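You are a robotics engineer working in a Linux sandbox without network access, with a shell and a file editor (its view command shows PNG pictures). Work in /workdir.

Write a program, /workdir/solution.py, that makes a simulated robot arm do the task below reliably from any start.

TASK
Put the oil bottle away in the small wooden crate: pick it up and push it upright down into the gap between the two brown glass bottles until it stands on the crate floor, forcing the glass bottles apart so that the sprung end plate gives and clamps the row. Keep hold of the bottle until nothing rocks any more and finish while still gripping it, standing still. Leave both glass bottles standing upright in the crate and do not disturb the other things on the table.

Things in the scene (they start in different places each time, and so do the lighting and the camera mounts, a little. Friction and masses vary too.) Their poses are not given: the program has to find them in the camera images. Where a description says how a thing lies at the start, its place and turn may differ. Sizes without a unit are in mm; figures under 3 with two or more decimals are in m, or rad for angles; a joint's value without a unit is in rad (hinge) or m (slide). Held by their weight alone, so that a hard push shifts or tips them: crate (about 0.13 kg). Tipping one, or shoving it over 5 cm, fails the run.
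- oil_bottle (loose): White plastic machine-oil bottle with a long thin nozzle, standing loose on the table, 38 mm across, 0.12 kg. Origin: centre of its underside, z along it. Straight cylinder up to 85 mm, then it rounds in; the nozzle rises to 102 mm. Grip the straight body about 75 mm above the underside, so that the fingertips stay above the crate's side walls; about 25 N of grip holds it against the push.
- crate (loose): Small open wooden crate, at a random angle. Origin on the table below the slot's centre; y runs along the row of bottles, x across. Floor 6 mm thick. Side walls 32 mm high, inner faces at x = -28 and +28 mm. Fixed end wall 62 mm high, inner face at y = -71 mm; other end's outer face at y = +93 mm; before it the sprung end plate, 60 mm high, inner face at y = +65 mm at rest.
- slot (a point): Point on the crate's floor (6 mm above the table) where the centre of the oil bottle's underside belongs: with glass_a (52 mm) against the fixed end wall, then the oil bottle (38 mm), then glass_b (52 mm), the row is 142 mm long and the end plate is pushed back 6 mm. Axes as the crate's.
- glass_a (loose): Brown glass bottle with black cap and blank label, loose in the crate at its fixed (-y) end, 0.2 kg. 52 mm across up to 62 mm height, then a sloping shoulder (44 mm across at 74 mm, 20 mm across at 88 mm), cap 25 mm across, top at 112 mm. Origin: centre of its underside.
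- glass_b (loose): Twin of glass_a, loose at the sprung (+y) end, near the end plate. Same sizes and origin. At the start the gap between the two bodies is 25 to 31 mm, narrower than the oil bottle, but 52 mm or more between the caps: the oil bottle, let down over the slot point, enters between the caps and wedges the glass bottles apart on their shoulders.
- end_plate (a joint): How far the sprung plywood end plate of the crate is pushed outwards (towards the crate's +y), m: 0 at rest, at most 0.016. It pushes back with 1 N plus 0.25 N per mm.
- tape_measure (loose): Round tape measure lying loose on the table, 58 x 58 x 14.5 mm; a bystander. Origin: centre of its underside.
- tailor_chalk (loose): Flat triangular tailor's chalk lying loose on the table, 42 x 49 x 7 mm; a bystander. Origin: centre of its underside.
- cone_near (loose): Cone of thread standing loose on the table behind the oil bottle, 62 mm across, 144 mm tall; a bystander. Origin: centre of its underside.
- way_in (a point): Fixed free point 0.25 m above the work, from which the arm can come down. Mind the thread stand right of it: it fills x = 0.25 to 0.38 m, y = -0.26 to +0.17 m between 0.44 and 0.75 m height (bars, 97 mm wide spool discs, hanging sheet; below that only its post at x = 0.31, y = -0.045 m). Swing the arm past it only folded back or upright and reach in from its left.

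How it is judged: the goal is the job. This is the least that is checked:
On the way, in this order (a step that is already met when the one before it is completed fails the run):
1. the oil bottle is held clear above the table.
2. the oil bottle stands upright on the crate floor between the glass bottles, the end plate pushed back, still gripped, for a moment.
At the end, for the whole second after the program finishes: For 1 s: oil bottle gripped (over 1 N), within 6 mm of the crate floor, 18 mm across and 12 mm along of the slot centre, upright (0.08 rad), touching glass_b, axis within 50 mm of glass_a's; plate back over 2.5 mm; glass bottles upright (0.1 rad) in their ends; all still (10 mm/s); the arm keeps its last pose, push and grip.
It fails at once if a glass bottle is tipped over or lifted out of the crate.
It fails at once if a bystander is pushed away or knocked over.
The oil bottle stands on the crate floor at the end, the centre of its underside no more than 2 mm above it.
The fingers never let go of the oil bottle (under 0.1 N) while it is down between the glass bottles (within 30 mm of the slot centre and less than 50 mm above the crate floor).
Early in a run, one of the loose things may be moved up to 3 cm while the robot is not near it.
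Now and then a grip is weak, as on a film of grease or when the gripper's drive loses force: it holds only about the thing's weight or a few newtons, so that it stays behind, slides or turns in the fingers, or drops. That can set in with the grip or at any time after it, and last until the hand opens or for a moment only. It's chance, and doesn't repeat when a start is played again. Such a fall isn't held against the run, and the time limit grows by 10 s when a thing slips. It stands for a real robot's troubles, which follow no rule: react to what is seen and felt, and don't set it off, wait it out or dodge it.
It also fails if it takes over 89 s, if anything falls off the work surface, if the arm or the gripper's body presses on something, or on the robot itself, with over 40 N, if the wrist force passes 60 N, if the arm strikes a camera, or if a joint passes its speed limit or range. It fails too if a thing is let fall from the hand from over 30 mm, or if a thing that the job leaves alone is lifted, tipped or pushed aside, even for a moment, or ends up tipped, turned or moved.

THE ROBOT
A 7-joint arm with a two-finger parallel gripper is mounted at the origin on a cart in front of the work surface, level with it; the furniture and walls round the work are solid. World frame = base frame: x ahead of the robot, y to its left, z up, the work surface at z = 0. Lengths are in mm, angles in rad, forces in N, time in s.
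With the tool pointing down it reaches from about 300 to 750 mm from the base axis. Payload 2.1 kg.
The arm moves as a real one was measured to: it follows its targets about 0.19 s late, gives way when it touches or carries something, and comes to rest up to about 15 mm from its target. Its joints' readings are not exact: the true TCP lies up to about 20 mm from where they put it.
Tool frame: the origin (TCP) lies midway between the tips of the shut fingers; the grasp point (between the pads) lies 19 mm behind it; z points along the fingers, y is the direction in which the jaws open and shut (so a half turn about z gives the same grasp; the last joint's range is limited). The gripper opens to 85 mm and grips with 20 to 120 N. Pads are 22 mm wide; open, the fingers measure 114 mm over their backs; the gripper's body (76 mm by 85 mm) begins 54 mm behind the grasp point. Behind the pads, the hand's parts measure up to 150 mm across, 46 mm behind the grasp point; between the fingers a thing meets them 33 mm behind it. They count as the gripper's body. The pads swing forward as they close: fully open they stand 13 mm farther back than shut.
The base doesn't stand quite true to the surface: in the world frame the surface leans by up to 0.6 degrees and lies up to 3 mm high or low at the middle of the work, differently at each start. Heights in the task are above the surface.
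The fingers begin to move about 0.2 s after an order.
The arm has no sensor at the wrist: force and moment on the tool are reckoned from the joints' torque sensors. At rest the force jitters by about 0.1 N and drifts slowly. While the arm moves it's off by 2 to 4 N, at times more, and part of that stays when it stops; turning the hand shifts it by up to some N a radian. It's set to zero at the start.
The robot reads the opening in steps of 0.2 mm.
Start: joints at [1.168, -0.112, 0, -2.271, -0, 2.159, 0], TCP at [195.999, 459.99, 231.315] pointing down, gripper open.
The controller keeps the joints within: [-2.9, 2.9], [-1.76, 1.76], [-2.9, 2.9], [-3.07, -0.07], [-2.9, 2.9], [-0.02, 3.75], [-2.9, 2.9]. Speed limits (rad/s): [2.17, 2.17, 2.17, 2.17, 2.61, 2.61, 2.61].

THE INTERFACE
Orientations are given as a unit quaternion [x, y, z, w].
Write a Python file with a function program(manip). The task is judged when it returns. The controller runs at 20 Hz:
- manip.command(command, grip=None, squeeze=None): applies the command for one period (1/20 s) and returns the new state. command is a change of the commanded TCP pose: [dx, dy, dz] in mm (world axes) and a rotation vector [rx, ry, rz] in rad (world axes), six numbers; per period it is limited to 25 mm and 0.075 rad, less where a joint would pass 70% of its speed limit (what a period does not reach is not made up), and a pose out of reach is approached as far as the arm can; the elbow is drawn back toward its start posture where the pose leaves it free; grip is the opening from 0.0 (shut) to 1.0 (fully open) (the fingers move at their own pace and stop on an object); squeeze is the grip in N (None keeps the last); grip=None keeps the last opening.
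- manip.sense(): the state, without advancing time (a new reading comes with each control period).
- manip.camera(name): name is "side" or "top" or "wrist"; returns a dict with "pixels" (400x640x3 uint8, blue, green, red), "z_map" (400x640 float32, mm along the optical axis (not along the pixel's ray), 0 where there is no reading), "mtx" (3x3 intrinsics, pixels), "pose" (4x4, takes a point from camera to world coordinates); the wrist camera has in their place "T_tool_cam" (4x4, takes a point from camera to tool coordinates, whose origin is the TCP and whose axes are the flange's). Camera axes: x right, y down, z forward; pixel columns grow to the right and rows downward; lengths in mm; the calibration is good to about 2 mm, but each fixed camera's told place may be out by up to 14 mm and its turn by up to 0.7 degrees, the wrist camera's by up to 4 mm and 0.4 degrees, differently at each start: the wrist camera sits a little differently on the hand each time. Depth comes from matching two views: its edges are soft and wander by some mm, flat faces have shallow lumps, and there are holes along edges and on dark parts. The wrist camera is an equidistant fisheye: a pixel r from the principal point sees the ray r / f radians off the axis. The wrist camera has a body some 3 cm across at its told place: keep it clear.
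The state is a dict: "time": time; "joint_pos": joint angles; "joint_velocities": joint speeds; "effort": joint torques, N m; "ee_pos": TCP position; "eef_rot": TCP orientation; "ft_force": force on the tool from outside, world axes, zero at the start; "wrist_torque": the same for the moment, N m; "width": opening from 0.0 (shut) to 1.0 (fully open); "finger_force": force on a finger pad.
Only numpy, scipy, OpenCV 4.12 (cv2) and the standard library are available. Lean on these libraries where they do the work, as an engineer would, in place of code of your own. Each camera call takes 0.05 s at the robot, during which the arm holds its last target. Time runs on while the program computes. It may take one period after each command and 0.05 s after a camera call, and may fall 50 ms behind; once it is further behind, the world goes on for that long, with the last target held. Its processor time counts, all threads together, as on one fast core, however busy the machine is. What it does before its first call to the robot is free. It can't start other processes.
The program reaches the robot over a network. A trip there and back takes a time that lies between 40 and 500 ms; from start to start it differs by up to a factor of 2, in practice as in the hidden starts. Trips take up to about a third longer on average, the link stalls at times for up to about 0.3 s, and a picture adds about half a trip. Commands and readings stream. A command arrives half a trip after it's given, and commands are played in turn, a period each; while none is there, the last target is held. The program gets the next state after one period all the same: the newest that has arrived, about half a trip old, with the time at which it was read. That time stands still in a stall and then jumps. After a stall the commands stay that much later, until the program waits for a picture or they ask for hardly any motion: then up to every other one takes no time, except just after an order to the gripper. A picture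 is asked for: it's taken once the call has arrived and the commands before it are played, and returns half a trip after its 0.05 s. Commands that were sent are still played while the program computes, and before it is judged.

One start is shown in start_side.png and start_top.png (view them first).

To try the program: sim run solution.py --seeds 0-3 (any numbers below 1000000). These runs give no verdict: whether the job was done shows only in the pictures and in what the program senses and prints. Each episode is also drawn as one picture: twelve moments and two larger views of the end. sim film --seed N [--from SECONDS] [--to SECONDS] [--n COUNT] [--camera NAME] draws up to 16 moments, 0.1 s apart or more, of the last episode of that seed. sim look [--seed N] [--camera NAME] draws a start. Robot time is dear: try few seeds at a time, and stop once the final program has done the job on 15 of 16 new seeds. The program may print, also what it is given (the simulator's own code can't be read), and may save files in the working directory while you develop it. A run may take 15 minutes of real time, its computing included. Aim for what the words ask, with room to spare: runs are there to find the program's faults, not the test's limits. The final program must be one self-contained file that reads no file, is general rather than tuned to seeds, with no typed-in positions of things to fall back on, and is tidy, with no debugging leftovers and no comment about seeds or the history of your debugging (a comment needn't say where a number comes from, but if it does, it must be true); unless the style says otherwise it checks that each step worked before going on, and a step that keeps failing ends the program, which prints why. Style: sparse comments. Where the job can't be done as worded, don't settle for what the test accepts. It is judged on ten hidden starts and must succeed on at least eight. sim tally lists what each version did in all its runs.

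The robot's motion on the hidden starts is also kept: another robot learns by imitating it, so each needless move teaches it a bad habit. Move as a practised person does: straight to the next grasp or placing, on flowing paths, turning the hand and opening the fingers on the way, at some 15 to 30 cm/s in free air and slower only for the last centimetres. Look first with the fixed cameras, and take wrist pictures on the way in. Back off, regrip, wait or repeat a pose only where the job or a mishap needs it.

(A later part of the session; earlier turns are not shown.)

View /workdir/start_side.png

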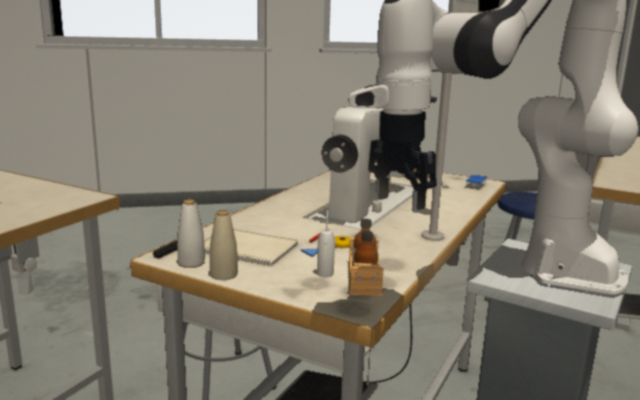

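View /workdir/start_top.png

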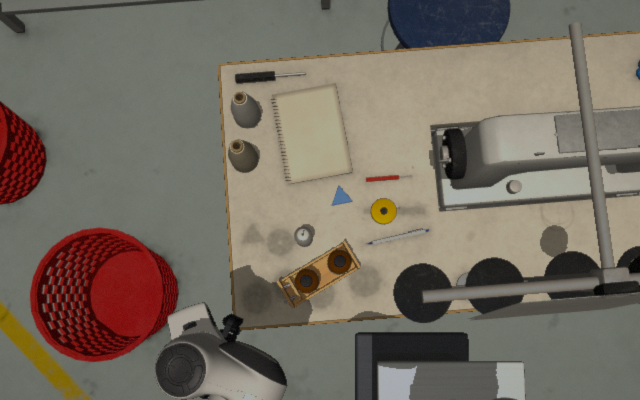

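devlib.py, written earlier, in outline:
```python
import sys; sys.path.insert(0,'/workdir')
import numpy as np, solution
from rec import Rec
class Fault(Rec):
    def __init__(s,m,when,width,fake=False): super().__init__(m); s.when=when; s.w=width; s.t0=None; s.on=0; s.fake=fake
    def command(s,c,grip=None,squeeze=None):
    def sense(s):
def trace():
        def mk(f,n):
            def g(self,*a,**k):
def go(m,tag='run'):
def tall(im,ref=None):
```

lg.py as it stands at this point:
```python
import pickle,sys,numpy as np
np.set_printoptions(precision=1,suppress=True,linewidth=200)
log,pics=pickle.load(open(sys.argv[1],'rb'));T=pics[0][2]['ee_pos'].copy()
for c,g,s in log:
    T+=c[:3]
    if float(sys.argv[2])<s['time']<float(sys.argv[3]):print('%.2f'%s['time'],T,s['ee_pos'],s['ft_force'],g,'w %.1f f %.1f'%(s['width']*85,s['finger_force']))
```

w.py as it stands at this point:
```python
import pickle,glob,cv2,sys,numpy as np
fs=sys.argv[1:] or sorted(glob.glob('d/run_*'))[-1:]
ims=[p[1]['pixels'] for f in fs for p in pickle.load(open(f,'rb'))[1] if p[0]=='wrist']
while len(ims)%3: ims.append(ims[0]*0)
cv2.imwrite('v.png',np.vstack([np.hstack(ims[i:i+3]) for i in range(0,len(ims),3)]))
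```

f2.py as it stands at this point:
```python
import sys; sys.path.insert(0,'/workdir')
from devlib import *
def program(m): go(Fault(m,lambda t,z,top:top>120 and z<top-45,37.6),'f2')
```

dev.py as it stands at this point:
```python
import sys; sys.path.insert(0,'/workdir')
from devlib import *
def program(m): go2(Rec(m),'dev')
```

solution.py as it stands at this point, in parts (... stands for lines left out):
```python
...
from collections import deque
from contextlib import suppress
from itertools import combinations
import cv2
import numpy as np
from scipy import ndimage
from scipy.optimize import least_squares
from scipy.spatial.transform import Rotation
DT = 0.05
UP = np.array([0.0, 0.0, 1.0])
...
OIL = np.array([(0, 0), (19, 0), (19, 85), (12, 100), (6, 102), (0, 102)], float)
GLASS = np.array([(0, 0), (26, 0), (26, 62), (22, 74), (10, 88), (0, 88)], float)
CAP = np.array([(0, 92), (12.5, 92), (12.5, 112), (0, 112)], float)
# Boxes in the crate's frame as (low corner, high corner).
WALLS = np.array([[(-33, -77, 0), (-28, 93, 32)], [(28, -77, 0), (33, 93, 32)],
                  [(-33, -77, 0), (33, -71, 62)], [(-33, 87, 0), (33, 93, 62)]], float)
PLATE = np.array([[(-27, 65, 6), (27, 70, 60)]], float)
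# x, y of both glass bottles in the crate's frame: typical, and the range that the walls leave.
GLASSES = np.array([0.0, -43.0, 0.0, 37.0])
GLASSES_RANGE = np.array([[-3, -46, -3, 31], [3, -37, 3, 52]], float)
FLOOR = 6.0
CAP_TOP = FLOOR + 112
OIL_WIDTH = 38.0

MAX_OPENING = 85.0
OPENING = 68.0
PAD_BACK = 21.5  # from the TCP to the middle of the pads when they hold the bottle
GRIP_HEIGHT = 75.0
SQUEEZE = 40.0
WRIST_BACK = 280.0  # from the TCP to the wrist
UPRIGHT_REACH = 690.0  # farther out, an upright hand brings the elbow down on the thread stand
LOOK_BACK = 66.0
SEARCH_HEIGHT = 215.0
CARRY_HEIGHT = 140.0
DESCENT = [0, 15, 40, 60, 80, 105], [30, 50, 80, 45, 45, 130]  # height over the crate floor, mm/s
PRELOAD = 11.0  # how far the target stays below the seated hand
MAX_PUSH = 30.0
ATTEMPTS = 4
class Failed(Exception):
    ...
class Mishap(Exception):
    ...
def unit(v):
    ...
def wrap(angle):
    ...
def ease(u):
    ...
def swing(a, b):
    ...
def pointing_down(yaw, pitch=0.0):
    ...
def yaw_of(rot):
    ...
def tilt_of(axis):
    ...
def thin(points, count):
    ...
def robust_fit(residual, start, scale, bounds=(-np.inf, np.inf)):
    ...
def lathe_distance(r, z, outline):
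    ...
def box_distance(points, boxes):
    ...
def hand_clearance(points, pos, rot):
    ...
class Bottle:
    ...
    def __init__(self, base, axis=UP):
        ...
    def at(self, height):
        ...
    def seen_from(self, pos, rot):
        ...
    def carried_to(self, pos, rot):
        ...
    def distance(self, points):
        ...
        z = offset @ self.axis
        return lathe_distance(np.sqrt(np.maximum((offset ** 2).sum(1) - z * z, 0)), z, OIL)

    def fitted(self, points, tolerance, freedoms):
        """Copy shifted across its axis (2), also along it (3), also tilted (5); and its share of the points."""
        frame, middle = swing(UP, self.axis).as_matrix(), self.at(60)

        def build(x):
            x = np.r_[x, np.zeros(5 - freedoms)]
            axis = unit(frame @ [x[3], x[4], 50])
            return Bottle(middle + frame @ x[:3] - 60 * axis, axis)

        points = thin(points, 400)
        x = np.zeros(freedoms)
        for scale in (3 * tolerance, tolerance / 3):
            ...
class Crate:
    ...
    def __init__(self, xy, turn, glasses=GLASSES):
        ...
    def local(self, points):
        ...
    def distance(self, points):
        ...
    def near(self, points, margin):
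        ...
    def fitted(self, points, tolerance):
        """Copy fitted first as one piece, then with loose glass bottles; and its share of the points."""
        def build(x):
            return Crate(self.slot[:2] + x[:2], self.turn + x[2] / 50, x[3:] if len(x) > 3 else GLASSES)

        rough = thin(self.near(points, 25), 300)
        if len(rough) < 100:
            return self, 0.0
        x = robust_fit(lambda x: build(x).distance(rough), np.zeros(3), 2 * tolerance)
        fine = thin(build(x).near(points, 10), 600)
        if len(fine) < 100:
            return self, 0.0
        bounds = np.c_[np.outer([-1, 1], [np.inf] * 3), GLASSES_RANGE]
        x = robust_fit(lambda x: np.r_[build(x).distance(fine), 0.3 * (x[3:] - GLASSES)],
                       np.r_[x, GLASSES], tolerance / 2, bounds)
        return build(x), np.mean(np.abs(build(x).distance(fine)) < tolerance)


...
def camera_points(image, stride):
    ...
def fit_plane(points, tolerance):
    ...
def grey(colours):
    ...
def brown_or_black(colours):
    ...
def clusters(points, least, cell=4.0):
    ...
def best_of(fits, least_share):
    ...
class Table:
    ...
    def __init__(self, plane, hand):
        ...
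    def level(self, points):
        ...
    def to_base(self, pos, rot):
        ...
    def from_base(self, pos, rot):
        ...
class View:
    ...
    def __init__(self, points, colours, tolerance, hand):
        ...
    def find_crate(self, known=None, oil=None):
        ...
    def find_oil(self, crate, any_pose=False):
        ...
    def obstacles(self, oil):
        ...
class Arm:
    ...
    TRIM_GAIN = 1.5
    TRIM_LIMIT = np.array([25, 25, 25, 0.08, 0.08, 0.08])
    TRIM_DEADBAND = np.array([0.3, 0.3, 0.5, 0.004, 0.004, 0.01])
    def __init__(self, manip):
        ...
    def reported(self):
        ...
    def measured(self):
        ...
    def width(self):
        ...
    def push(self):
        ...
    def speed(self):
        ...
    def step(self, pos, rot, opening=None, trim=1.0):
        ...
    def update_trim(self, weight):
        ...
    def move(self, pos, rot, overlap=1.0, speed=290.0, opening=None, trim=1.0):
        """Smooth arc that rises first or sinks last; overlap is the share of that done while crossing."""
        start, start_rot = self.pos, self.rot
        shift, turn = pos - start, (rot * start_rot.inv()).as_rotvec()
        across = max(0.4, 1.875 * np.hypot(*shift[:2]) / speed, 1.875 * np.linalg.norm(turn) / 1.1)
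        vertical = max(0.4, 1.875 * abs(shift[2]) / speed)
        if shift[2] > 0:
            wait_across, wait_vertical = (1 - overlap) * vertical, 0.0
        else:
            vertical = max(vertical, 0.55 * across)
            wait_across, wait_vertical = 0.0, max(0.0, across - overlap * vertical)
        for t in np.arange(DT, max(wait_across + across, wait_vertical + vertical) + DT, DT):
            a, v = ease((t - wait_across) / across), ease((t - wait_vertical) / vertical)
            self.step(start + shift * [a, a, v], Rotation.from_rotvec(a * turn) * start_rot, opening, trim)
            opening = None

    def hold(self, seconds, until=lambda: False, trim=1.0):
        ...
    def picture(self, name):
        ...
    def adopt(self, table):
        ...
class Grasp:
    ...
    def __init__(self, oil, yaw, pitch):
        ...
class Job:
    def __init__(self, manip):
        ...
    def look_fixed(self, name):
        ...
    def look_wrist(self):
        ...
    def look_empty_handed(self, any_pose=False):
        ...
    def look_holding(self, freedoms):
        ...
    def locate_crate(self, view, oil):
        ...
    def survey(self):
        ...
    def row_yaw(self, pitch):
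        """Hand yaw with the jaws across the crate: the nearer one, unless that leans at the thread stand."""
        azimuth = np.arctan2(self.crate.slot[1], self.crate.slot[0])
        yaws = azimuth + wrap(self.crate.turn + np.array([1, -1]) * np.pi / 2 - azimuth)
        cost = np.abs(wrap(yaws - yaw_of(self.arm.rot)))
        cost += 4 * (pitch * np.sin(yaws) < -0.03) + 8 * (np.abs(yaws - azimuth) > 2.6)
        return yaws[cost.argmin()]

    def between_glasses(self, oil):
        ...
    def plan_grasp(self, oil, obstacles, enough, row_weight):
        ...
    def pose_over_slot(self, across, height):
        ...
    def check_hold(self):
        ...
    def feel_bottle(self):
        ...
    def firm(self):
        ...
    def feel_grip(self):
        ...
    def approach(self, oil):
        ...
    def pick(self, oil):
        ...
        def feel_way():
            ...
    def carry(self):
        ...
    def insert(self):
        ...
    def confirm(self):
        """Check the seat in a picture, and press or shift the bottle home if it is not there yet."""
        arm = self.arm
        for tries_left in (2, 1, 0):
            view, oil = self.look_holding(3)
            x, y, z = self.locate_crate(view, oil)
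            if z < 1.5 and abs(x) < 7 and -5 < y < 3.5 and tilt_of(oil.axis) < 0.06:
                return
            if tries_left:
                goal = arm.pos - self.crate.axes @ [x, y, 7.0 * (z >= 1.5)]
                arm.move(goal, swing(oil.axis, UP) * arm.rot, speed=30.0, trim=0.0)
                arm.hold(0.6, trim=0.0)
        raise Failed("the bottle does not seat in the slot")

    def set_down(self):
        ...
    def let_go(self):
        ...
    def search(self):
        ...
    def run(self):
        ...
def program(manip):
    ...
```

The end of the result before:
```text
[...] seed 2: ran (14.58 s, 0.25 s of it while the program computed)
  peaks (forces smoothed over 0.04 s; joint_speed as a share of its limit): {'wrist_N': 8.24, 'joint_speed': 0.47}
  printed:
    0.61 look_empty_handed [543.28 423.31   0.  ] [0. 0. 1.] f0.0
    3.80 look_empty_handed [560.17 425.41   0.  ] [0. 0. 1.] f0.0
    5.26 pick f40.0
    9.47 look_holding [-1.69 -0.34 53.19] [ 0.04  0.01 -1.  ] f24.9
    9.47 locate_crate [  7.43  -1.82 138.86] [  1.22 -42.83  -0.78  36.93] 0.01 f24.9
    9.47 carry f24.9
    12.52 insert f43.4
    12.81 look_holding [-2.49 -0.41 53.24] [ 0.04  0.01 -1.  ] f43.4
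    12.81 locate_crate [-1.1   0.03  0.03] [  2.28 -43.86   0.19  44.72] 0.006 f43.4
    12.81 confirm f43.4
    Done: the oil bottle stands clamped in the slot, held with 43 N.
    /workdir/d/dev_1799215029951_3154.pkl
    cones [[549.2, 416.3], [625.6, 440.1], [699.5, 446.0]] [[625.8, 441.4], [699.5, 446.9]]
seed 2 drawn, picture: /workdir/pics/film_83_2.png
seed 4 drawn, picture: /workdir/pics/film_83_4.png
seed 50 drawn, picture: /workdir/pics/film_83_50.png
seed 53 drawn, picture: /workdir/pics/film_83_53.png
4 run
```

```bash
cd /workdir; python3 - <<'E'
s=open('solution.py').read()
def rep(a,b):
    global s
    assert s.count(a)==1,a
    s=s.replace(a,b)
rep('''        cost += 4 * (pitch * np.sin(yaws) < -0.03) + 8 * (np.abs(yaws - azimuth) > 2.6)
''','''        room = max(5.0, self.crate.slot[1] - WRIST_INSET * np.sin(azimuth) - WRIST_LEAST_Y)
        cost += 4 * (WRIST_BACK * pitch * np.sin(yaws) < -room) + 8 * (np.abs(yaws - azimuth) > 2.6)
''')
rep("WRIST_BACK = 280.0  # from the TCP to the wrist\n","WRIST_BACK, WRIST_INSET = 280.0, 88.0  # the wrist from the TCP: back along the tool, and towards the base\nWRIST_LEAST_Y = 230.0  # keeps its housing clear of the thread stand\n")
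rep("np.linalg.norm(turn) / 1.1)","np.linalg.norm(turn) / 1.2)")
open('solution.py','w').write(s)
E
echo "import sys; sys.path.insert(0,'/workdir')
from devlib import *
solution.UPRIGHT_REACH=665
def program(m): go2(Rec(m),'far')" > far.py; sim run far.py --seeds 50,53,2 | cut -c1-170; for f in d/far_*; do python3 lg.py $f 0 20 | awk '/f 4|f 3/{print;exit}'; done
```

```text
seed 50: ran (21.22 s, 0.29 s of it while the program computed)
  peaks (forces smoothed over 0.04 s; joint_speed as a share of its limit): {'wrist_N': 6.69, 'joint_speed': 0.59}
  printed:
    0.45 look_empty_handed [553.17 456.46   0.  ] [0. 0. 1.] f0.0
    4.22 look_empty_handed [576.06 459.42   0.  ] [0. 0. 1.] f0.0
    9.85 look_empty_handed [573.61 460.4    0.  ] [0. 0. 1.] f0.0
    11.30 pick f40.0
    13.76 look_holding [-18.02  -0.86  48.3 ] [ 0.26 -0.   -0.97] f40.1
    13.76 locate_crate [  6.24  -6.89 132.9 ] [ -0.51 -42.97  -0.47  35.99] 0.002 f40.1
    13.76 carry f40.1
    16.67 insert f40.6
    16.88 look_holding [-18.04  -0.86  48.36] [ 0.26 -0.   -0.97] f40.6
    16.88 locate_crate [-4.6  -6.28  0.06] [ -2.56 -44.73   2.44  38.34] 0.009 f40.6
    18.25 look_holding [-18.06  -0.84  48.38] [ 0.26 -0.   -0.97] f40.6
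    18.25 locate_crate [-4.39 -6.22  0.07] [ -2.94 -44.18   2.26  38.38] 0.009 f40.6
    19.57 look_holding [-18.12  -0.86  48.38] [ 0.26 -0.   -0.97] f40.4
    19.57 locate_crate [-1.94 -6.36  0.08] [ -0.82 -44.7    2.4   38.4 ] 0.01 f40.4
    Stopped: the bottle does not seat in the slot.
    /workdir/d/far_1799215090475_3235.pkl
    cones [[598.5, 426.5], [671.7, 433.4]] [[597.8, 426.6], [672.4, 433.3]]
seed 53: ran (13.64 s, 0.33 s of it while the program computed)
  peaks (forces smoothed over 0.04 s; joint_speed as a share of its limit): {'wrist_N': 6.87, 'joint_speed': 0.55}
  printed:
    0.47 look_empty_handed [555.74 466.89   0.  ] [0. 0. 1.] f0.0
    3.80 look_empty_handed [556.26 460.85   0.  ] [0. 0. 1.] f0.0
    5.25 pick f40.2
    7.47 look_holding [-17.48   1.06  52.91] [ 0.22  0.   -0.98] f40.1
    7.47 locate_crate [  8.15  -5.79 127.57] [ -1.36 -42.57   1.09  36.82] 0.007 f40.1
    7.47 carry f40.1
    10.43 insert f40.6
    10.66 look_holding [-17.45   1.07  52.86] [ 0.22  0.   -0.98] f40.6
    10.66 locate_crate [-1.83 -5.68 -0.46] [ -3.   -46.     1.55  38.8 ] 0.004 f40.6
    11.97 look_holding [-17.43   1.21  52.88] [ 0.22  0.   -0.98] f40.7
    11.97 locate_crate [-0.73 -2.49 -0.48] [  0.47 -45.99   2.1   42.25] 0.004 f40.7
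    11.97 confirm f40.7
    Done: the oil bottle stands clamped in the slot, held with 41 N.
    /workdir/d/far_1799215079507_3236.pkl
    cones [[547.5, 442.8], [612.1, 430.1], [687.0, 433.1]] [[611.5, 430.1], [687.7, 433.4]]
seed 2: ran (13.12 s, 0.22 s of it while the program computed)
  peaks (forces smoothed over 0.04 s; joint_speed as a share of its limit): {'wrist_N': 9.03, 'joint_speed': 0.48}
  printed:
    0.58 look_empty_handed [542.78 423.58   0.  ] [0. 0. 1.] f0.0
    3.69 look_empty_handed [559.71 426.4    0.  ] [0. 0. 1.] f0.0
    5.19 pick f41.3
    8.04 look_holding [-8.36 -0.25 52.69] [ 0.13  0.   -0.99] f40.1
    8.04 locate_crate [ 11.8   -4.1  134.69] [  0.55 -42.55  -0.58  37.36] 0.009 f40.1
    8.04 carry f40.1
    11.05 insert f40.7
    11.35 look_holding [-8.34 -0.29 52.54] [ 0.13  0.   -0.99] f40.7
    11.35 locate_crate [-1.71 -0.25  0.07] [  2.   -44.76   1.27  44.54] 0.003 f40.7
    11.35 confirm f40.7
    Done: the oil bottle stands clamped in the slot, held with 41 N.
    /workdir/d/far_1799215079577_3238.pkl
    cones [[549.2, 416.3], [625.6, 440.1], [699.5, 446.0]] [[626.5, 440.7], [699.4, 445.0]]
seed 2 drawn, picture: /workdir/pics/film_86_2.png
seed 50 drawn, picture: /workdir/pics/film_86_50.png
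seed 53 drawn, picture: /workdir/pics/film_86_53.png
3 run
5.25 [565.4 467.4  65.8] [561.9 462.8  67.4] [ 0.5 -4.7 12. ] None w 36.5 f 40.2
5.19 [564.3 434.2  65.3] [561.4 428.3  65.7] [-0.9 -4.6  9.8] None w 36.8 f 41.3
11.30 [580.7 465.3  65.5] [579.7 461.8  63.6] [3.6 2.5 0.5] None w 36.5 f 40.0
Traceback (most recent call last):
  File "/workdir/lg.py", line 6, in <module>
    if float(sys.argv[2])<s['time']<float(sys.argv[3]):print('%.2f'%s['time'],T,s['ee_pos'],s['ft_force'],g,'w %.1f f %.1f'%(s['width']*85,s['finger_force']))
                                                       ~~~~~^^^^^^^^^^^^^^^^^^^^^^^^^^^^^^^^^^^^^^^^^^^^^^^^^^^^^^^^^^^^^^^^^^^^^^^^^^^^^^^^^^^^^^^^^^^^^^^^^^
BrokenPipeError: [Errno 32] Broken pipe
Traceback (most recent call last):
  File "/workdir/lg.py", line 6, in <module>
    if float(sys.argv[2])<s['time']<float(sys.argv[3]):print('%.2f'%s['time'],T,s['ee_pos'],s['ft_force'],g,'w %.1f f %.1f'%(s['width']*85,s['finger_force']))
                                                       ~~~~~^^^^^^^^^^^^^^^^^^^^^^^^^^^^^^^^^^^^^^^^^^^^^^^^^^^^^^^^^^^^^^^^^^^^^^^^^^^^^^^^^^^^^^^^^^^^^^^^^^
BrokenPipeError: [Errno 32] Broken pipe
```

```bash
cd /workdir; python3 w.py d/far_*3235.pkl d/far_*3236.pkl; cat > t6.py <<'E'
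exec(open('t5.py').read().split('for f in')[0])
import cv2,sys
out=[]
for f,ks in (('d/far_*3235.pkl',(4,5)),('d/far_*3236.pkl',(3,4))):
    log,pics=pickle.load(open(glob.glob(f)[0],'rb'));m=M();m.st=pics[0][2];j=Job(m)
    for k,(n,im,a,b,_) in enumerate(pics):
        m.im,m.after=im,b;j.arm.state=m.st=a;j.arm.states.extend([dict(a,time=a['time']-1)]*3);oil=None
        if n=='top': v=j.look_fixed(n)
        else:
            v,pts,hand=j.look_wrist()
            if b['finger_force']>1: oil=Bottle([-17,0,50],[.24,0,-.97]).fitted(pts,2.5,3)[0].carried_to(*hand)
        j.crate=c=v.find_crate(j.crate,oil) or j.crate
        if k in ks:
            X=c.local(v.points);X=X[(abs(X[:,0])<27)&(abs(X[:,1])<115)&(X[:,2]<125)];img=np.zeros((520,930,3),'u1')
            img[(510-X[:,2]*4).astype(int),(460+X[:,1]*4).astype(int)]=np.where(abs(X[:,:1])<8,255,[0,150,255])
            for y in (-77,-71,0,65,87,93): img[::4,460+y*4]=(0,255,0)
            out.append(img);print(c.glasses.ravel())
cv2.imwrite('v2.png',np.vstack([np.hstack(out[:2]),np.hstack(out[2:])]))
E
python3 t6.py
```

View /workdir/v.png

View /workdir/v2.png

```text
[ -0.5 -43.   -0.5  36. ]
[ -2.6 -44.7   2.4  38.3]
[ -1.4 -42.6   1.1  36.8]
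[ -3.  -46.    1.6  38.8]
```

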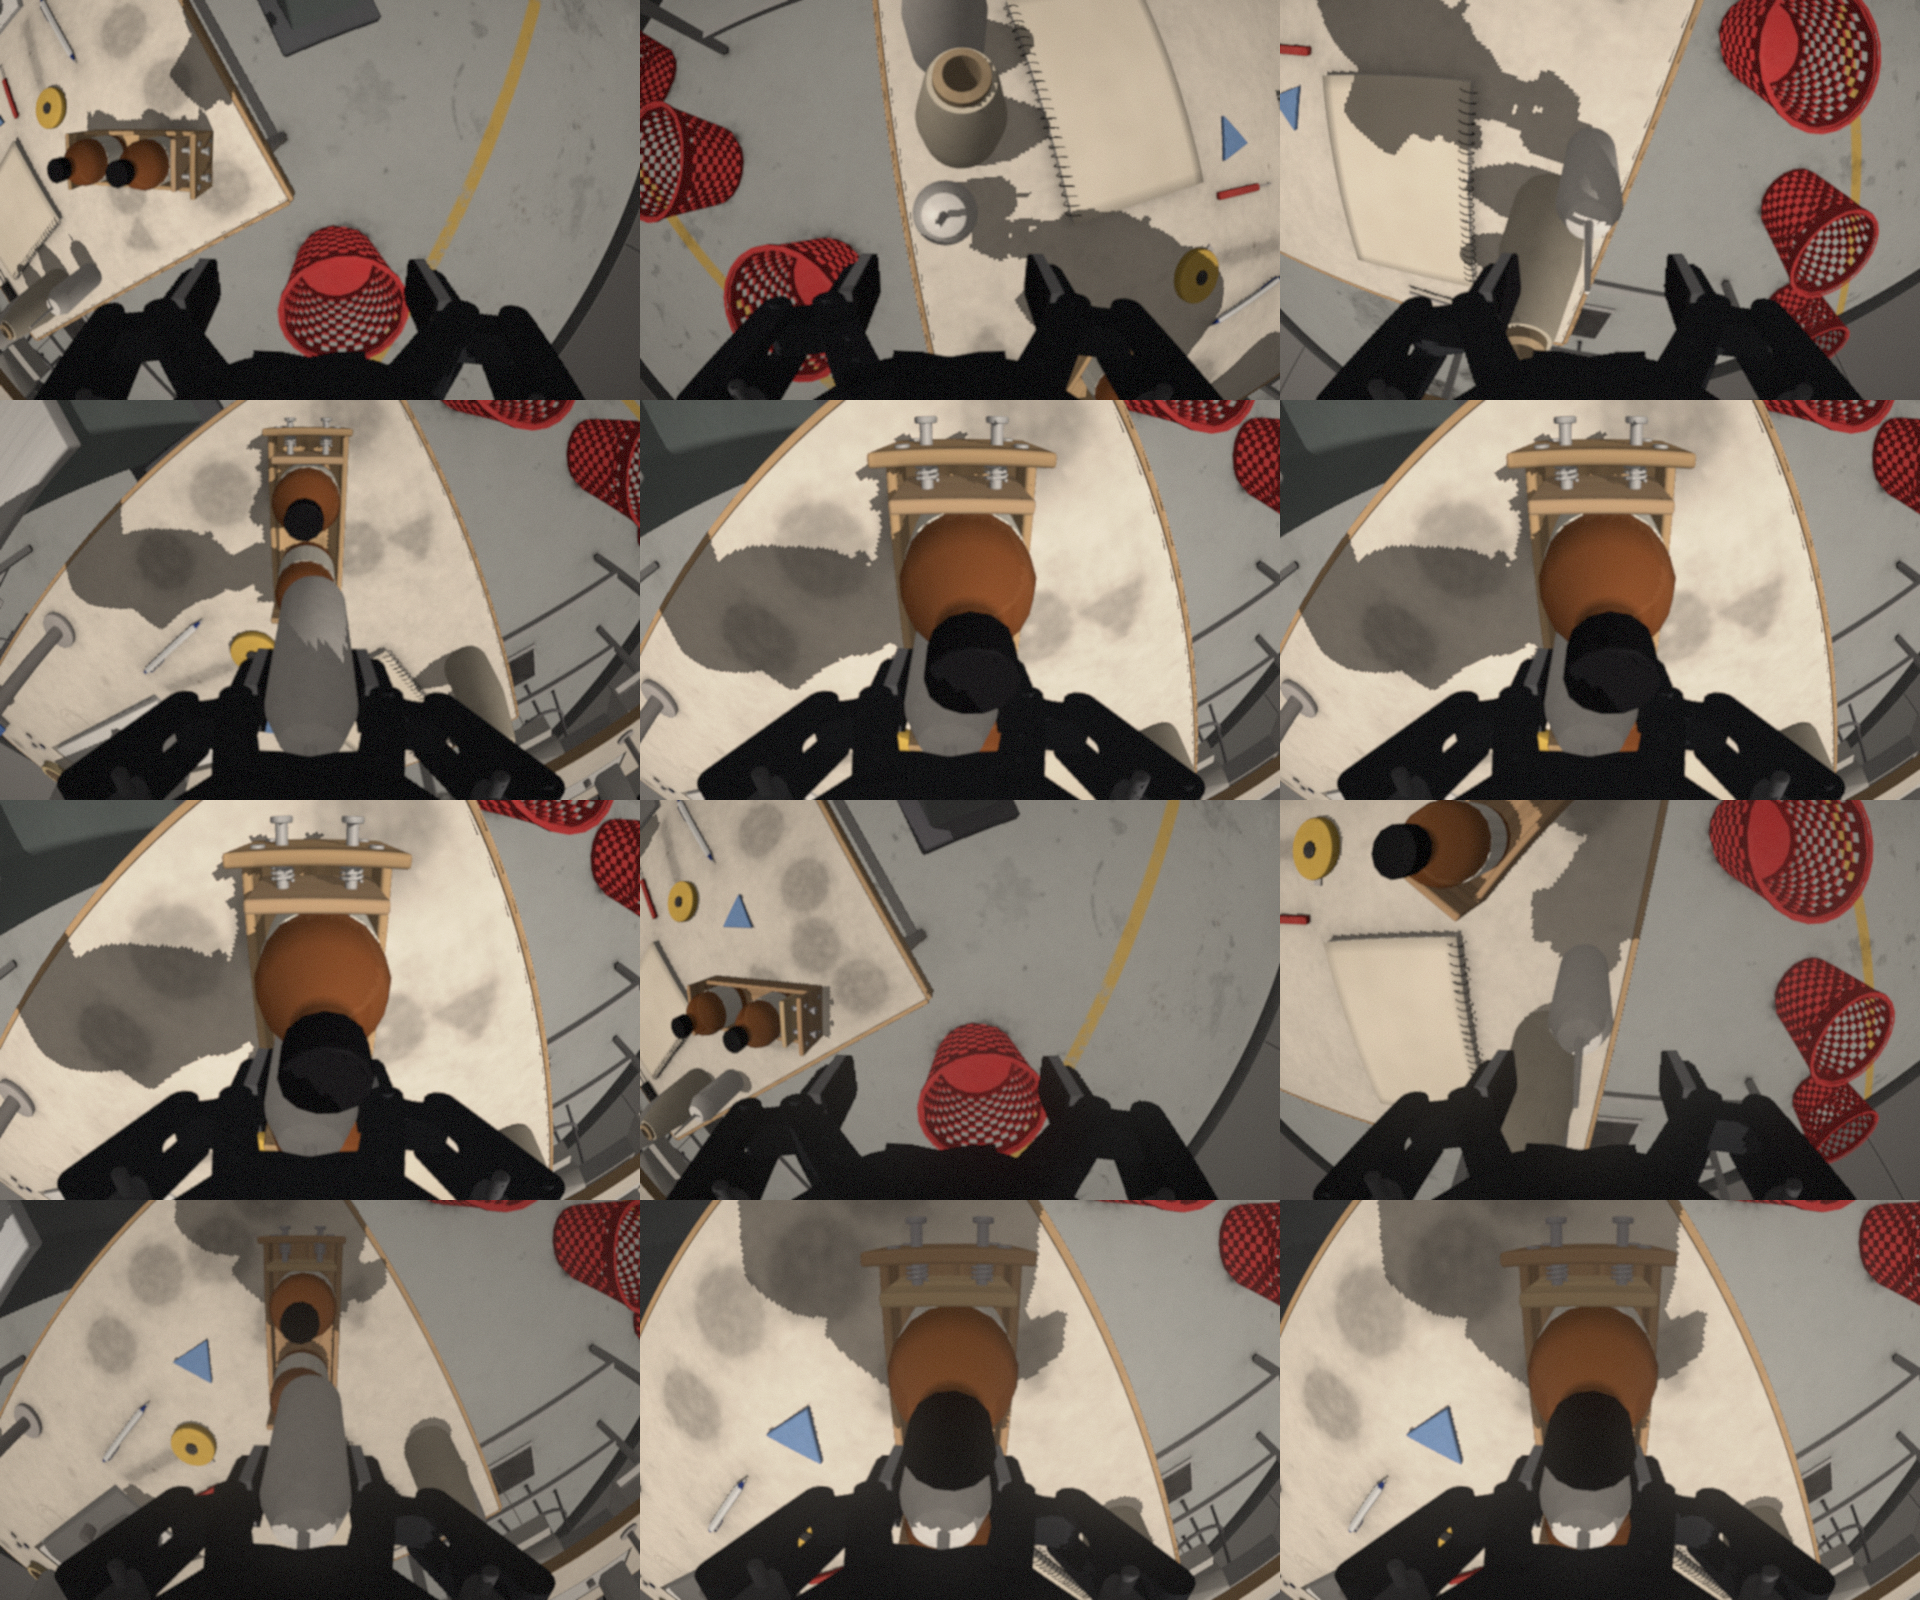

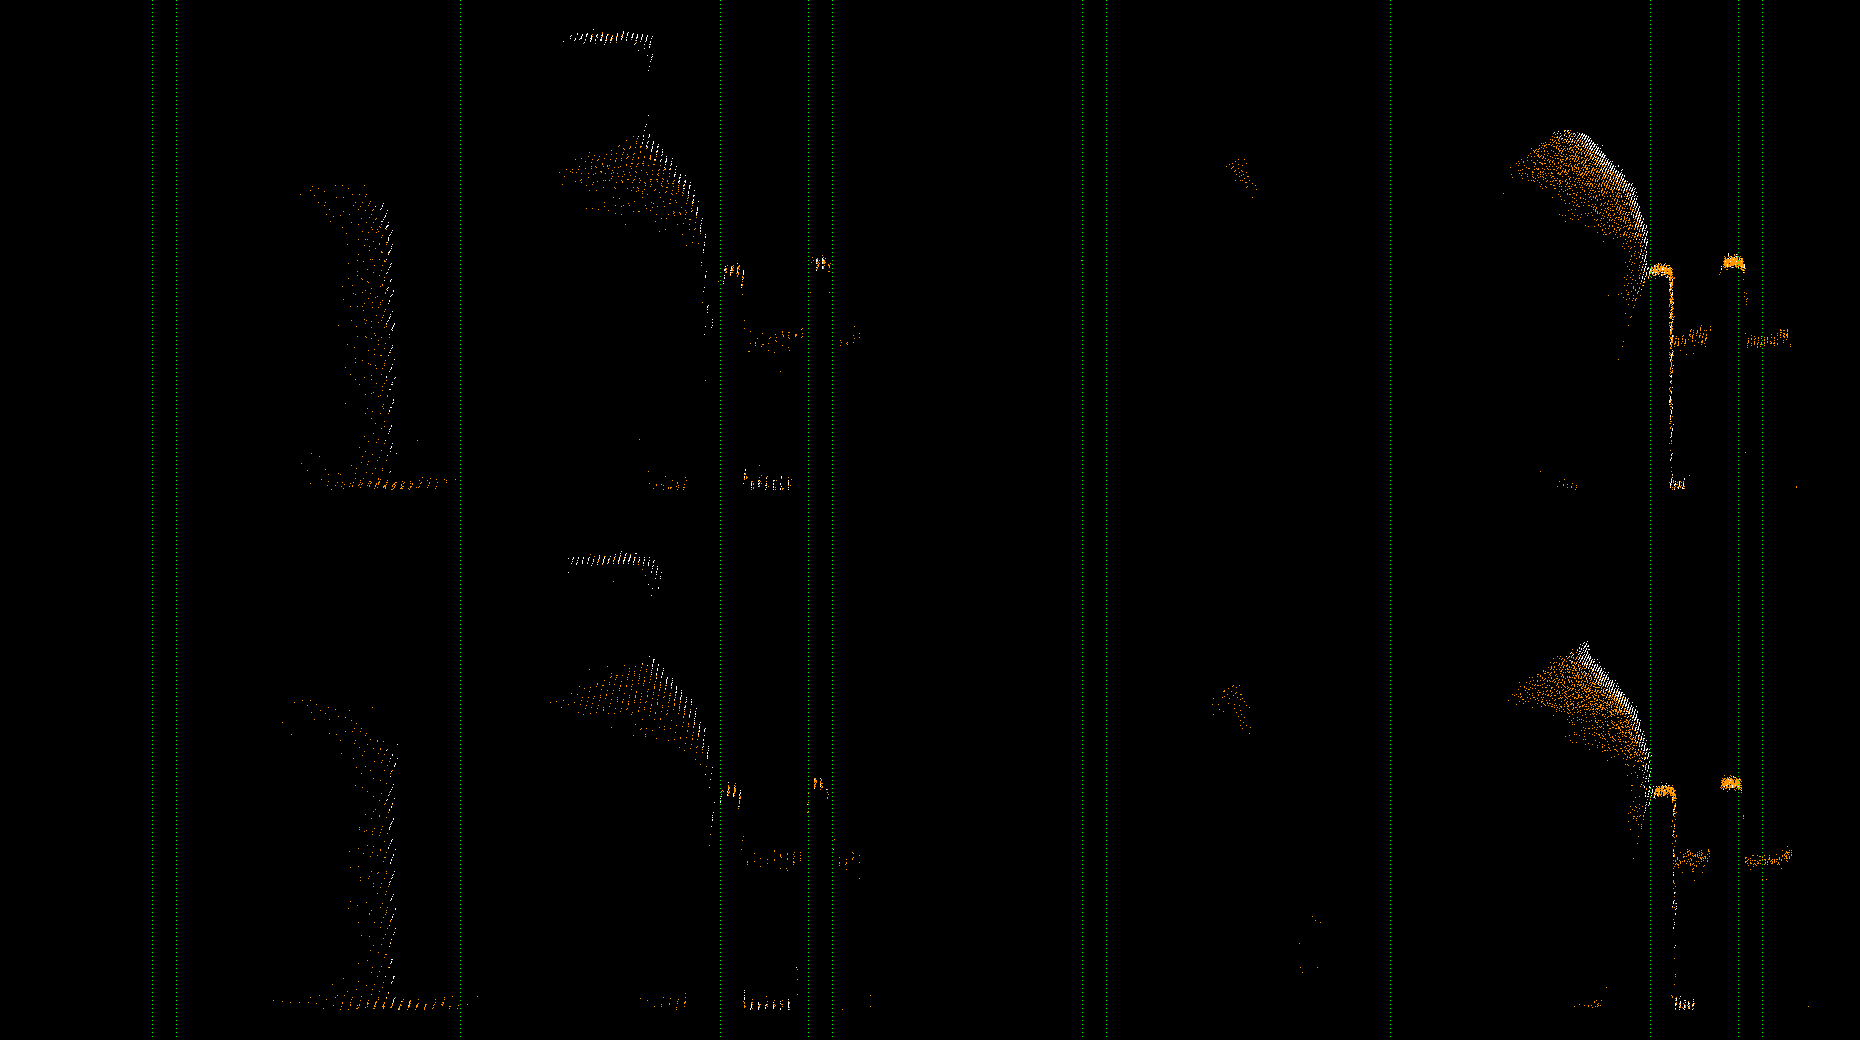

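```bash
cd /workdir; python3 - <<'E'
s=open('solution.py').read()
def rep(a,b):
    global s
    assert s.count(a)==1,a
    s=s.replace(a,b)
rep('''typical, and the range that the walls leave.
GLASSES = np.array([0.0, -43.0, 0.0, 37.0])
''','''at the start, when clamped, and their range.
GLASSES = np.array([0.0, -43.0, 0.0, 37.0])
GLASSES_CLAMPED = np.array([0.0, -45.0, 0.0, 45.0])
''')
rep('''        def build(x):
            return Crate(self.slot[:2] + x[:2], self.turn + x[2] / 50, x[3:] if len(x) > 3 else GLASSES)
''','''        glasses = self.glasses.ravel()

        def build(x):
            return Crate(self.slot[:2] + x[:2], self.turn + x[2] / 50, x[3:] if len(x) > 3 else glasses)
''')
rep("(x[3:] - GLASSES)],\n                       np.r_[x, GLASSES]","(x[3:] - glasses)],\n                       np.r_[x, np.clip(glasses, GLASSES_RANGE[0] + 0.2, GLASSES_RANGE[1] - 0.2)]")
rep("tolerance / 2, bounds)","tolerance / 2, bounds)")
rep('''        for tries_left in (2, 1, 0):
''','''        self.crate = Crate(self.crate.slot, self.crate.turn, GLASSES_CLAMPED)
        for tries_left in (2, 1, 0):
''')
rep('''        x = robust_fit(lambda x: np.r_[build(x).distance(fine), 0.3 * (x[3:] - glasses)],
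                       np.r_[x, np.clip(glasses, GLASSES_RANGE[0] + 0.2, GLASSES_RANGE[1] - 0.2)], tolerance / 2, bounds)
''','''        start = np.r_[x, np.clip(glasses, GLASSES_RANGE[0] + 0.5, GLASSES_RANGE[1] - 0.5)]
        x = robust_fit(lambda x: np.r_[build(x).distance(fine), 0.3 * (x[3:] - glasses)],
                       start, tolerance / 2, bounds)
''')
open('solution.py','w').write(s)
E
echo "import sys; sys.path.insert(0,'/workdir')
from devlib import *
def program(m): go(Fault(m,lambda t,z,top:top>120 and z<top-42,37.62),'f2')" > f2.py
sim run far.py --seeds 50,53 | grep -E "^seed|locate|Done|Stop|Mis|cones"| cut -c1-170; sim run f2.py --seeds 31,34 | cut -c1-150;  sim run dev.py --seeds 60-71 > o3.txt; grep -E "^seed.*(ran|stop)|peaks|Mishap|Stopped|Done|locate|cones" o3.txt | cut -c1-150 | sed 's/.*wrist_N/  wrist_N/'
```

```text
seed 50: ran (18.57 s, 0.28 s of it while the program computed)
    13.76 locate_crate [  8.02  -6.81 133.  ] [ -1.36 -43.56   0.08  35.43] 0.004 f40.1
    16.93 locate_crate [-5.17 -1.59  0.01] [ -0.4  -45.     2.07  43.17] 0.009 f40.6
    Done: the oil bottle stands clamped in the slot, held with 41 N.
    cones [[598.5, 426.5], [671.7, 433.4]] [[599.3, 426.7], [671.7, 432.9]]
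seed 53: ran (12.27 s, 0.26 s of it while the program computed)
    7.48 locate_crate [  9.35  -5.4  127.64] [ -0.25 -42.54   1.52  36.99] 0.007 f40.1
    10.62 locate_crate [-1.08 -0.84 -0.48] [  1.39 -45.81   1.74  43.81] 0.004 f40.7
    Done: the oil bottle stands clamped in the slot, held with 41 N.
    cones [[547.5, 442.8], [612.1, 430.1], [687.0, 433.1]] [[612.1, 429.4], [690.1, 432.4]]
seed 50 drawn, picture: /workdir/pics/film_88_50.png
seed 53 drawn, picture: /workdir/pics/film_88_53.png
seed 31: ran (13.41 s, 0.12 s of it while the program computed)
  peaks (forces smoothed over 0.04 s; joint_speed as a share of its limit): {'wrist_N': 5.33, 'joint_speed': 0.55}
  printed:
    0.53 look_empty_handed [502.86 445.92   0.  ] [0. 0. 1.] f0.0
    3.37 look_empty_handed [491.97 446.17   0.  ] [0. 0. 1.] f0.0
    4.87 pick f40.4
    6.80 look_holding [-1.08 -2.29 53.35] [ 0. -0. -1.] f40.4
    6.80 locate_crate [  3.73   0.8  133.13] [  0.15 -44.39   1.84  36.22] 0.02 f40.4
    6.80 carry f40.4
    FAULT 7.75 [456.47 335.24 159.27]
    11.74 insert f0.8
    Stopped: the bottle is not seen upright in the hand, and it must not be let go in the slot.
    /workdir/d/f2_1799215193039_3386.pkl
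seed 34: ran (11.04 s, 0.23 s of it while the program computed)
  peaks (forces smoothed over 0.04 s; joint_speed as a share of its limit): {'wrist_N': 5.51, 'joint_speed': 0.61}
  printed:
    0.42 look_empty_handed [488.07 454.57   0.  ] [0. 0. 1.] f0.0
    3.13 look_empty_handed [486.28 449.08   0.  ] [0. 0. 1.] f0.0
    4.58 pick f40.3
    6.58 look_holding [-0.96  1.55 52.45] [ 0.01  0.01 -1.  ] f40.1
    6.58 locate_crate [  7.38   0.52 134.85] [ -0.19 -42.31  -0.44  38.84] 0.025 f40.1
    6.58 carry f40.1
    FAULT 7.4333 [429.91 311.43 159.57]
    9.43 insert f2.5
    9.63 look_holding [-0.76  1.53 51.24] [ 0.01  0.01 -1.  ] f2.6
    9.63 locate_crate [-2.18 -1.6   0.42] [  2.61 -45.63   0.75  43.27] 0.004 f2.6
    9.63 confirm f2.6
    Done: the oil bottle stands clamped in the slot, held with 3 N.
    /workdir/d/f2_1799215189282_3387.pkl
seed 31 drawn, picture: /workdir/pics/film_90_31.png
seed 34 drawn, picture: /workdir/pics/film_90_34.png
2 run
seed 60: ran (14.62 s, 0.31 s of it while the program computed)
  wrist_N': 9.92, 'joint_speed': 0.57}
    6.79 locate_crate [  8.67   8.67 132.21] [  0.19 -41.06   0.71  37.88] 0.025 f40.4
    9.94 locate_crate [-7.91 -2.55 -0.11] [  1.88 -45.91   2.66  42.73] 0.005 f41.2
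    11.45 locate_crate [-7.46 -1.31 -0.07] [  2.13 -44.64   2.61  43.83] 0.003 f41.2
    12.84 locate_crate [-6.21 -0.3  -0.18] [  2.33 -43.68   2.7   44.26] 0.006 f41.3
    Done: the oil bottle stands clamped in the slot, held with 41 N.
    cones [[607.3, 419.1], [704.9, 440.2]] [[607.7, 419.7], [705.0, 439.3]]
seed 61: ran (12.12 s, 0.28 s of it while the program computed)
  wrist_N': 8.14, 'joint_speed': 0.61}
    7.11 locate_crate [  6.82   2.43 134.33] [ -0.66 -42.37   0.17  36.96] 0.014 f40.3
    10.32 locate_crate [-2.06  0.06  0.18] [  1.12 -43.77   1.23  45.26] 0.007 f40.9
    Done: the oil bottle stands clamped in the slot, held with 41 N.
    cones [[620.1, 435.6], [694.0, 438.0]] [[619.2, 434.2], [693.3, 436.9]]
seed 62: ran (14.26 s, 0.28 s of it while the program computed)
  wrist_N': 7.01, 'joint_speed': 0.44}
    9.46 locate_crate [  8.58  -2.24 135.29] [  0.66 -42.66   2.16  35.08] 0.013 f40.1
    12.63 locate_crate [ 0.14 -0.9   0.03] [  1.1  -45.05   3.    44.48] 0.008 f40.5
    Done: the oil bottle stands clamped in the slot, held with 41 N.
    cones [[595.2, 432.6], [671.3, 439.3]] [[595.7, 431.8], [672.2, 438.4]]
seed 63: ran (12.49 s, 0.36 s of it while the program computed)
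  wrist_N': 6.64, 'joint_speed': 0.44}
    7.45 locate_crate [  4.43   0.59 136.  ] [ -0.65 -45.65  -0.86  36.63] 0.015 f40.2
    10.78 locate_crate [-0.96  0.04 -0.32] [ -0.28 -43.57  -0.85  45.45] 0.008 f40.7
    Done: the oil bottle stands clamped in the slot, held with 41 N.
    cones [[598.0, 421.1], [671.4, 424.0]] [[596.7, 419.2], [670.4, 422.3]]
seed 64: ran (11.42 s, 0.17 s of it while the program computed)
  wrist_N': 7.85, 'joint_speed': 0.59}
    6.62 locate_crate [  3.26   3.24 132.95] [  1.33 -45.73  -0.51  34.28] 0.037 f40.1
    9.73 locate_crate [ 0.92  0.1  -0.02] [  2.7  -43.91  -1.22  44.72] 0.007 f41.0
    Done: the oil bottle stands clamped in the slot, held with 41 N.
    cones [[625.6, 445.6], [697.9, 452.9]] [[625.5, 445.4], [698.9, 452.5]]
seed 65: ran (11.97 s, 0.15 s of it while the program computed)
  wrist_N': 9.37, 'joint_speed': 0.56}
    7.03 locate_crate [  4.7    3.85 132.46] [  1.83 -43.02  -1.41  34.85] 0.028 f40.3
    10.22 locate_crate [1.07 0.01 0.02] [  2.35 -43.94  -1.35  44.97] 0.009 f41.0
    Done: the oil bottle stands clamped in the slot, held with 41 N.
    cones [[607.6, 431.8], [689.2, 445.6]] [[607.3, 431.8], [691.2, 446.8]]
seed 66: ran (11.95 s, 0.17 s of it while the program computed)
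  wrist_N': 8.85, 'joint_speed': 0.61}
    7.06 locate_crate [  4.54   0.85 133.74] [  0.25 -43.02  -0.21  37.26] 0.032 f40.1
    10.22 locate_crate [-4.82 -1.26  0.14] [  1.62 -45.13  -1.42  43.78] 0.003 f41.2
    Done: the oil bottle stands clamped in the slot, held with 41 N.
    cones [[599.0, 432.7], [672.6, 439.7]] [[599.1, 432.5], [673.8, 439.4]]
seed 67: ran (11.99 s, 0.23 s of it while the program computed)
  wrist_N': 7.23, 'joint_speed': 0.58}
    6.86 locate_crate [ -0.19   3.19 134.41] [ -0.02 -42.42  -2.91  38.72] 0.032 f40.6
    10.20 locate_crate [-3.18  0.05 -0.01] [  1.44 -43.8    0.23  44.41] 0.005 f41.4
    Done: the oil bottle stands clamped in the slot, held with 41 N.
    cones [[604.9, 449.8], [699.2, 445.1]] [[602.7, 448.6], [698.7, 444.6]]
seed 68: ran (11.9 s, 0.3 s of it while the program computed)
  wrist_N': 8.61, 'joint_speed': 0.57}
    7.10 locate_crate [  5.94   4.14 133.41] [  1.91 -41.17   1.43  36.84] 0.024 f40.4
    10.19 locate_crate [-1.94 -1.15 -0.04] [  2.33 -45.37   1.16  43.56] 0.003 f41.0
    Done: the oil bottle stands clamped in the slot, held with 41 N.
    cones [[639.4, 448.1], [711.7, 453.9]] [[639.3, 448.4], [710.9, 454.1]]
seed 69: ran (11.61 s, 0.25 s of it while the program computed)
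  wrist_N': 6.46, 'joint_speed': 0.61}
    6.90 locate_crate [  6.65  -2.   134.45] [  0.09 -42.54  -1.37  37.25] 0.024 f40.3
    9.93 locate_crate [-5.32 -0.25  0.24] [  2.07 -44.15   1.74  43.96] 0.004 f40.9
    Done: the oil bottle stands clamped in the slot, held with 41 N.
    cones [[612.7, 435.6], [684.9, 440.6]] [[611.1, 434.2], [684.5, 440.8]]
seed 70: ran (12.0 s, 0.26 s of it while the program computed)
  wrist_N': 9.28, 'joint_speed': 0.49}
    6.92 locate_crate [  8.04   5.51 137.26] [  0.55 -42.95   0.27  36.5 ] 0.02 f40.1
    10.31 locate_crate [-4.57 -2.04  0.18] [  2.1  -45.33   2.3   42.83] 0.01 f40.7
    Done: the oil bottle stands clamped in the slot, held with 41 N.
    cones [[614.8, 452.1], [688.4, 457.9]] [[614.3, 453.0], [689.8, 457.0]]
seed 71: ran (11.67 s, 0.25 s of it while the program computed)
  wrist_N': 7.91, 'joint_speed': 0.6}
    7.01 locate_crate [  6.58  -5.16 133.12] [ -1.06 -44.08   0.04  36.34] 0.008 f40.4
    10.03 locate_crate [-3.16 -0.61  0.01] [ -1.99 -44.34   2.23  44.66] 0.01 f41.0
    Done: the oil bottle stands clamped in the slot, held with 41 N.
    cones [[570.9, 425.6], [676.0, 446.5]] [[570.8, 427.0], [675.9, 447.5]]
```

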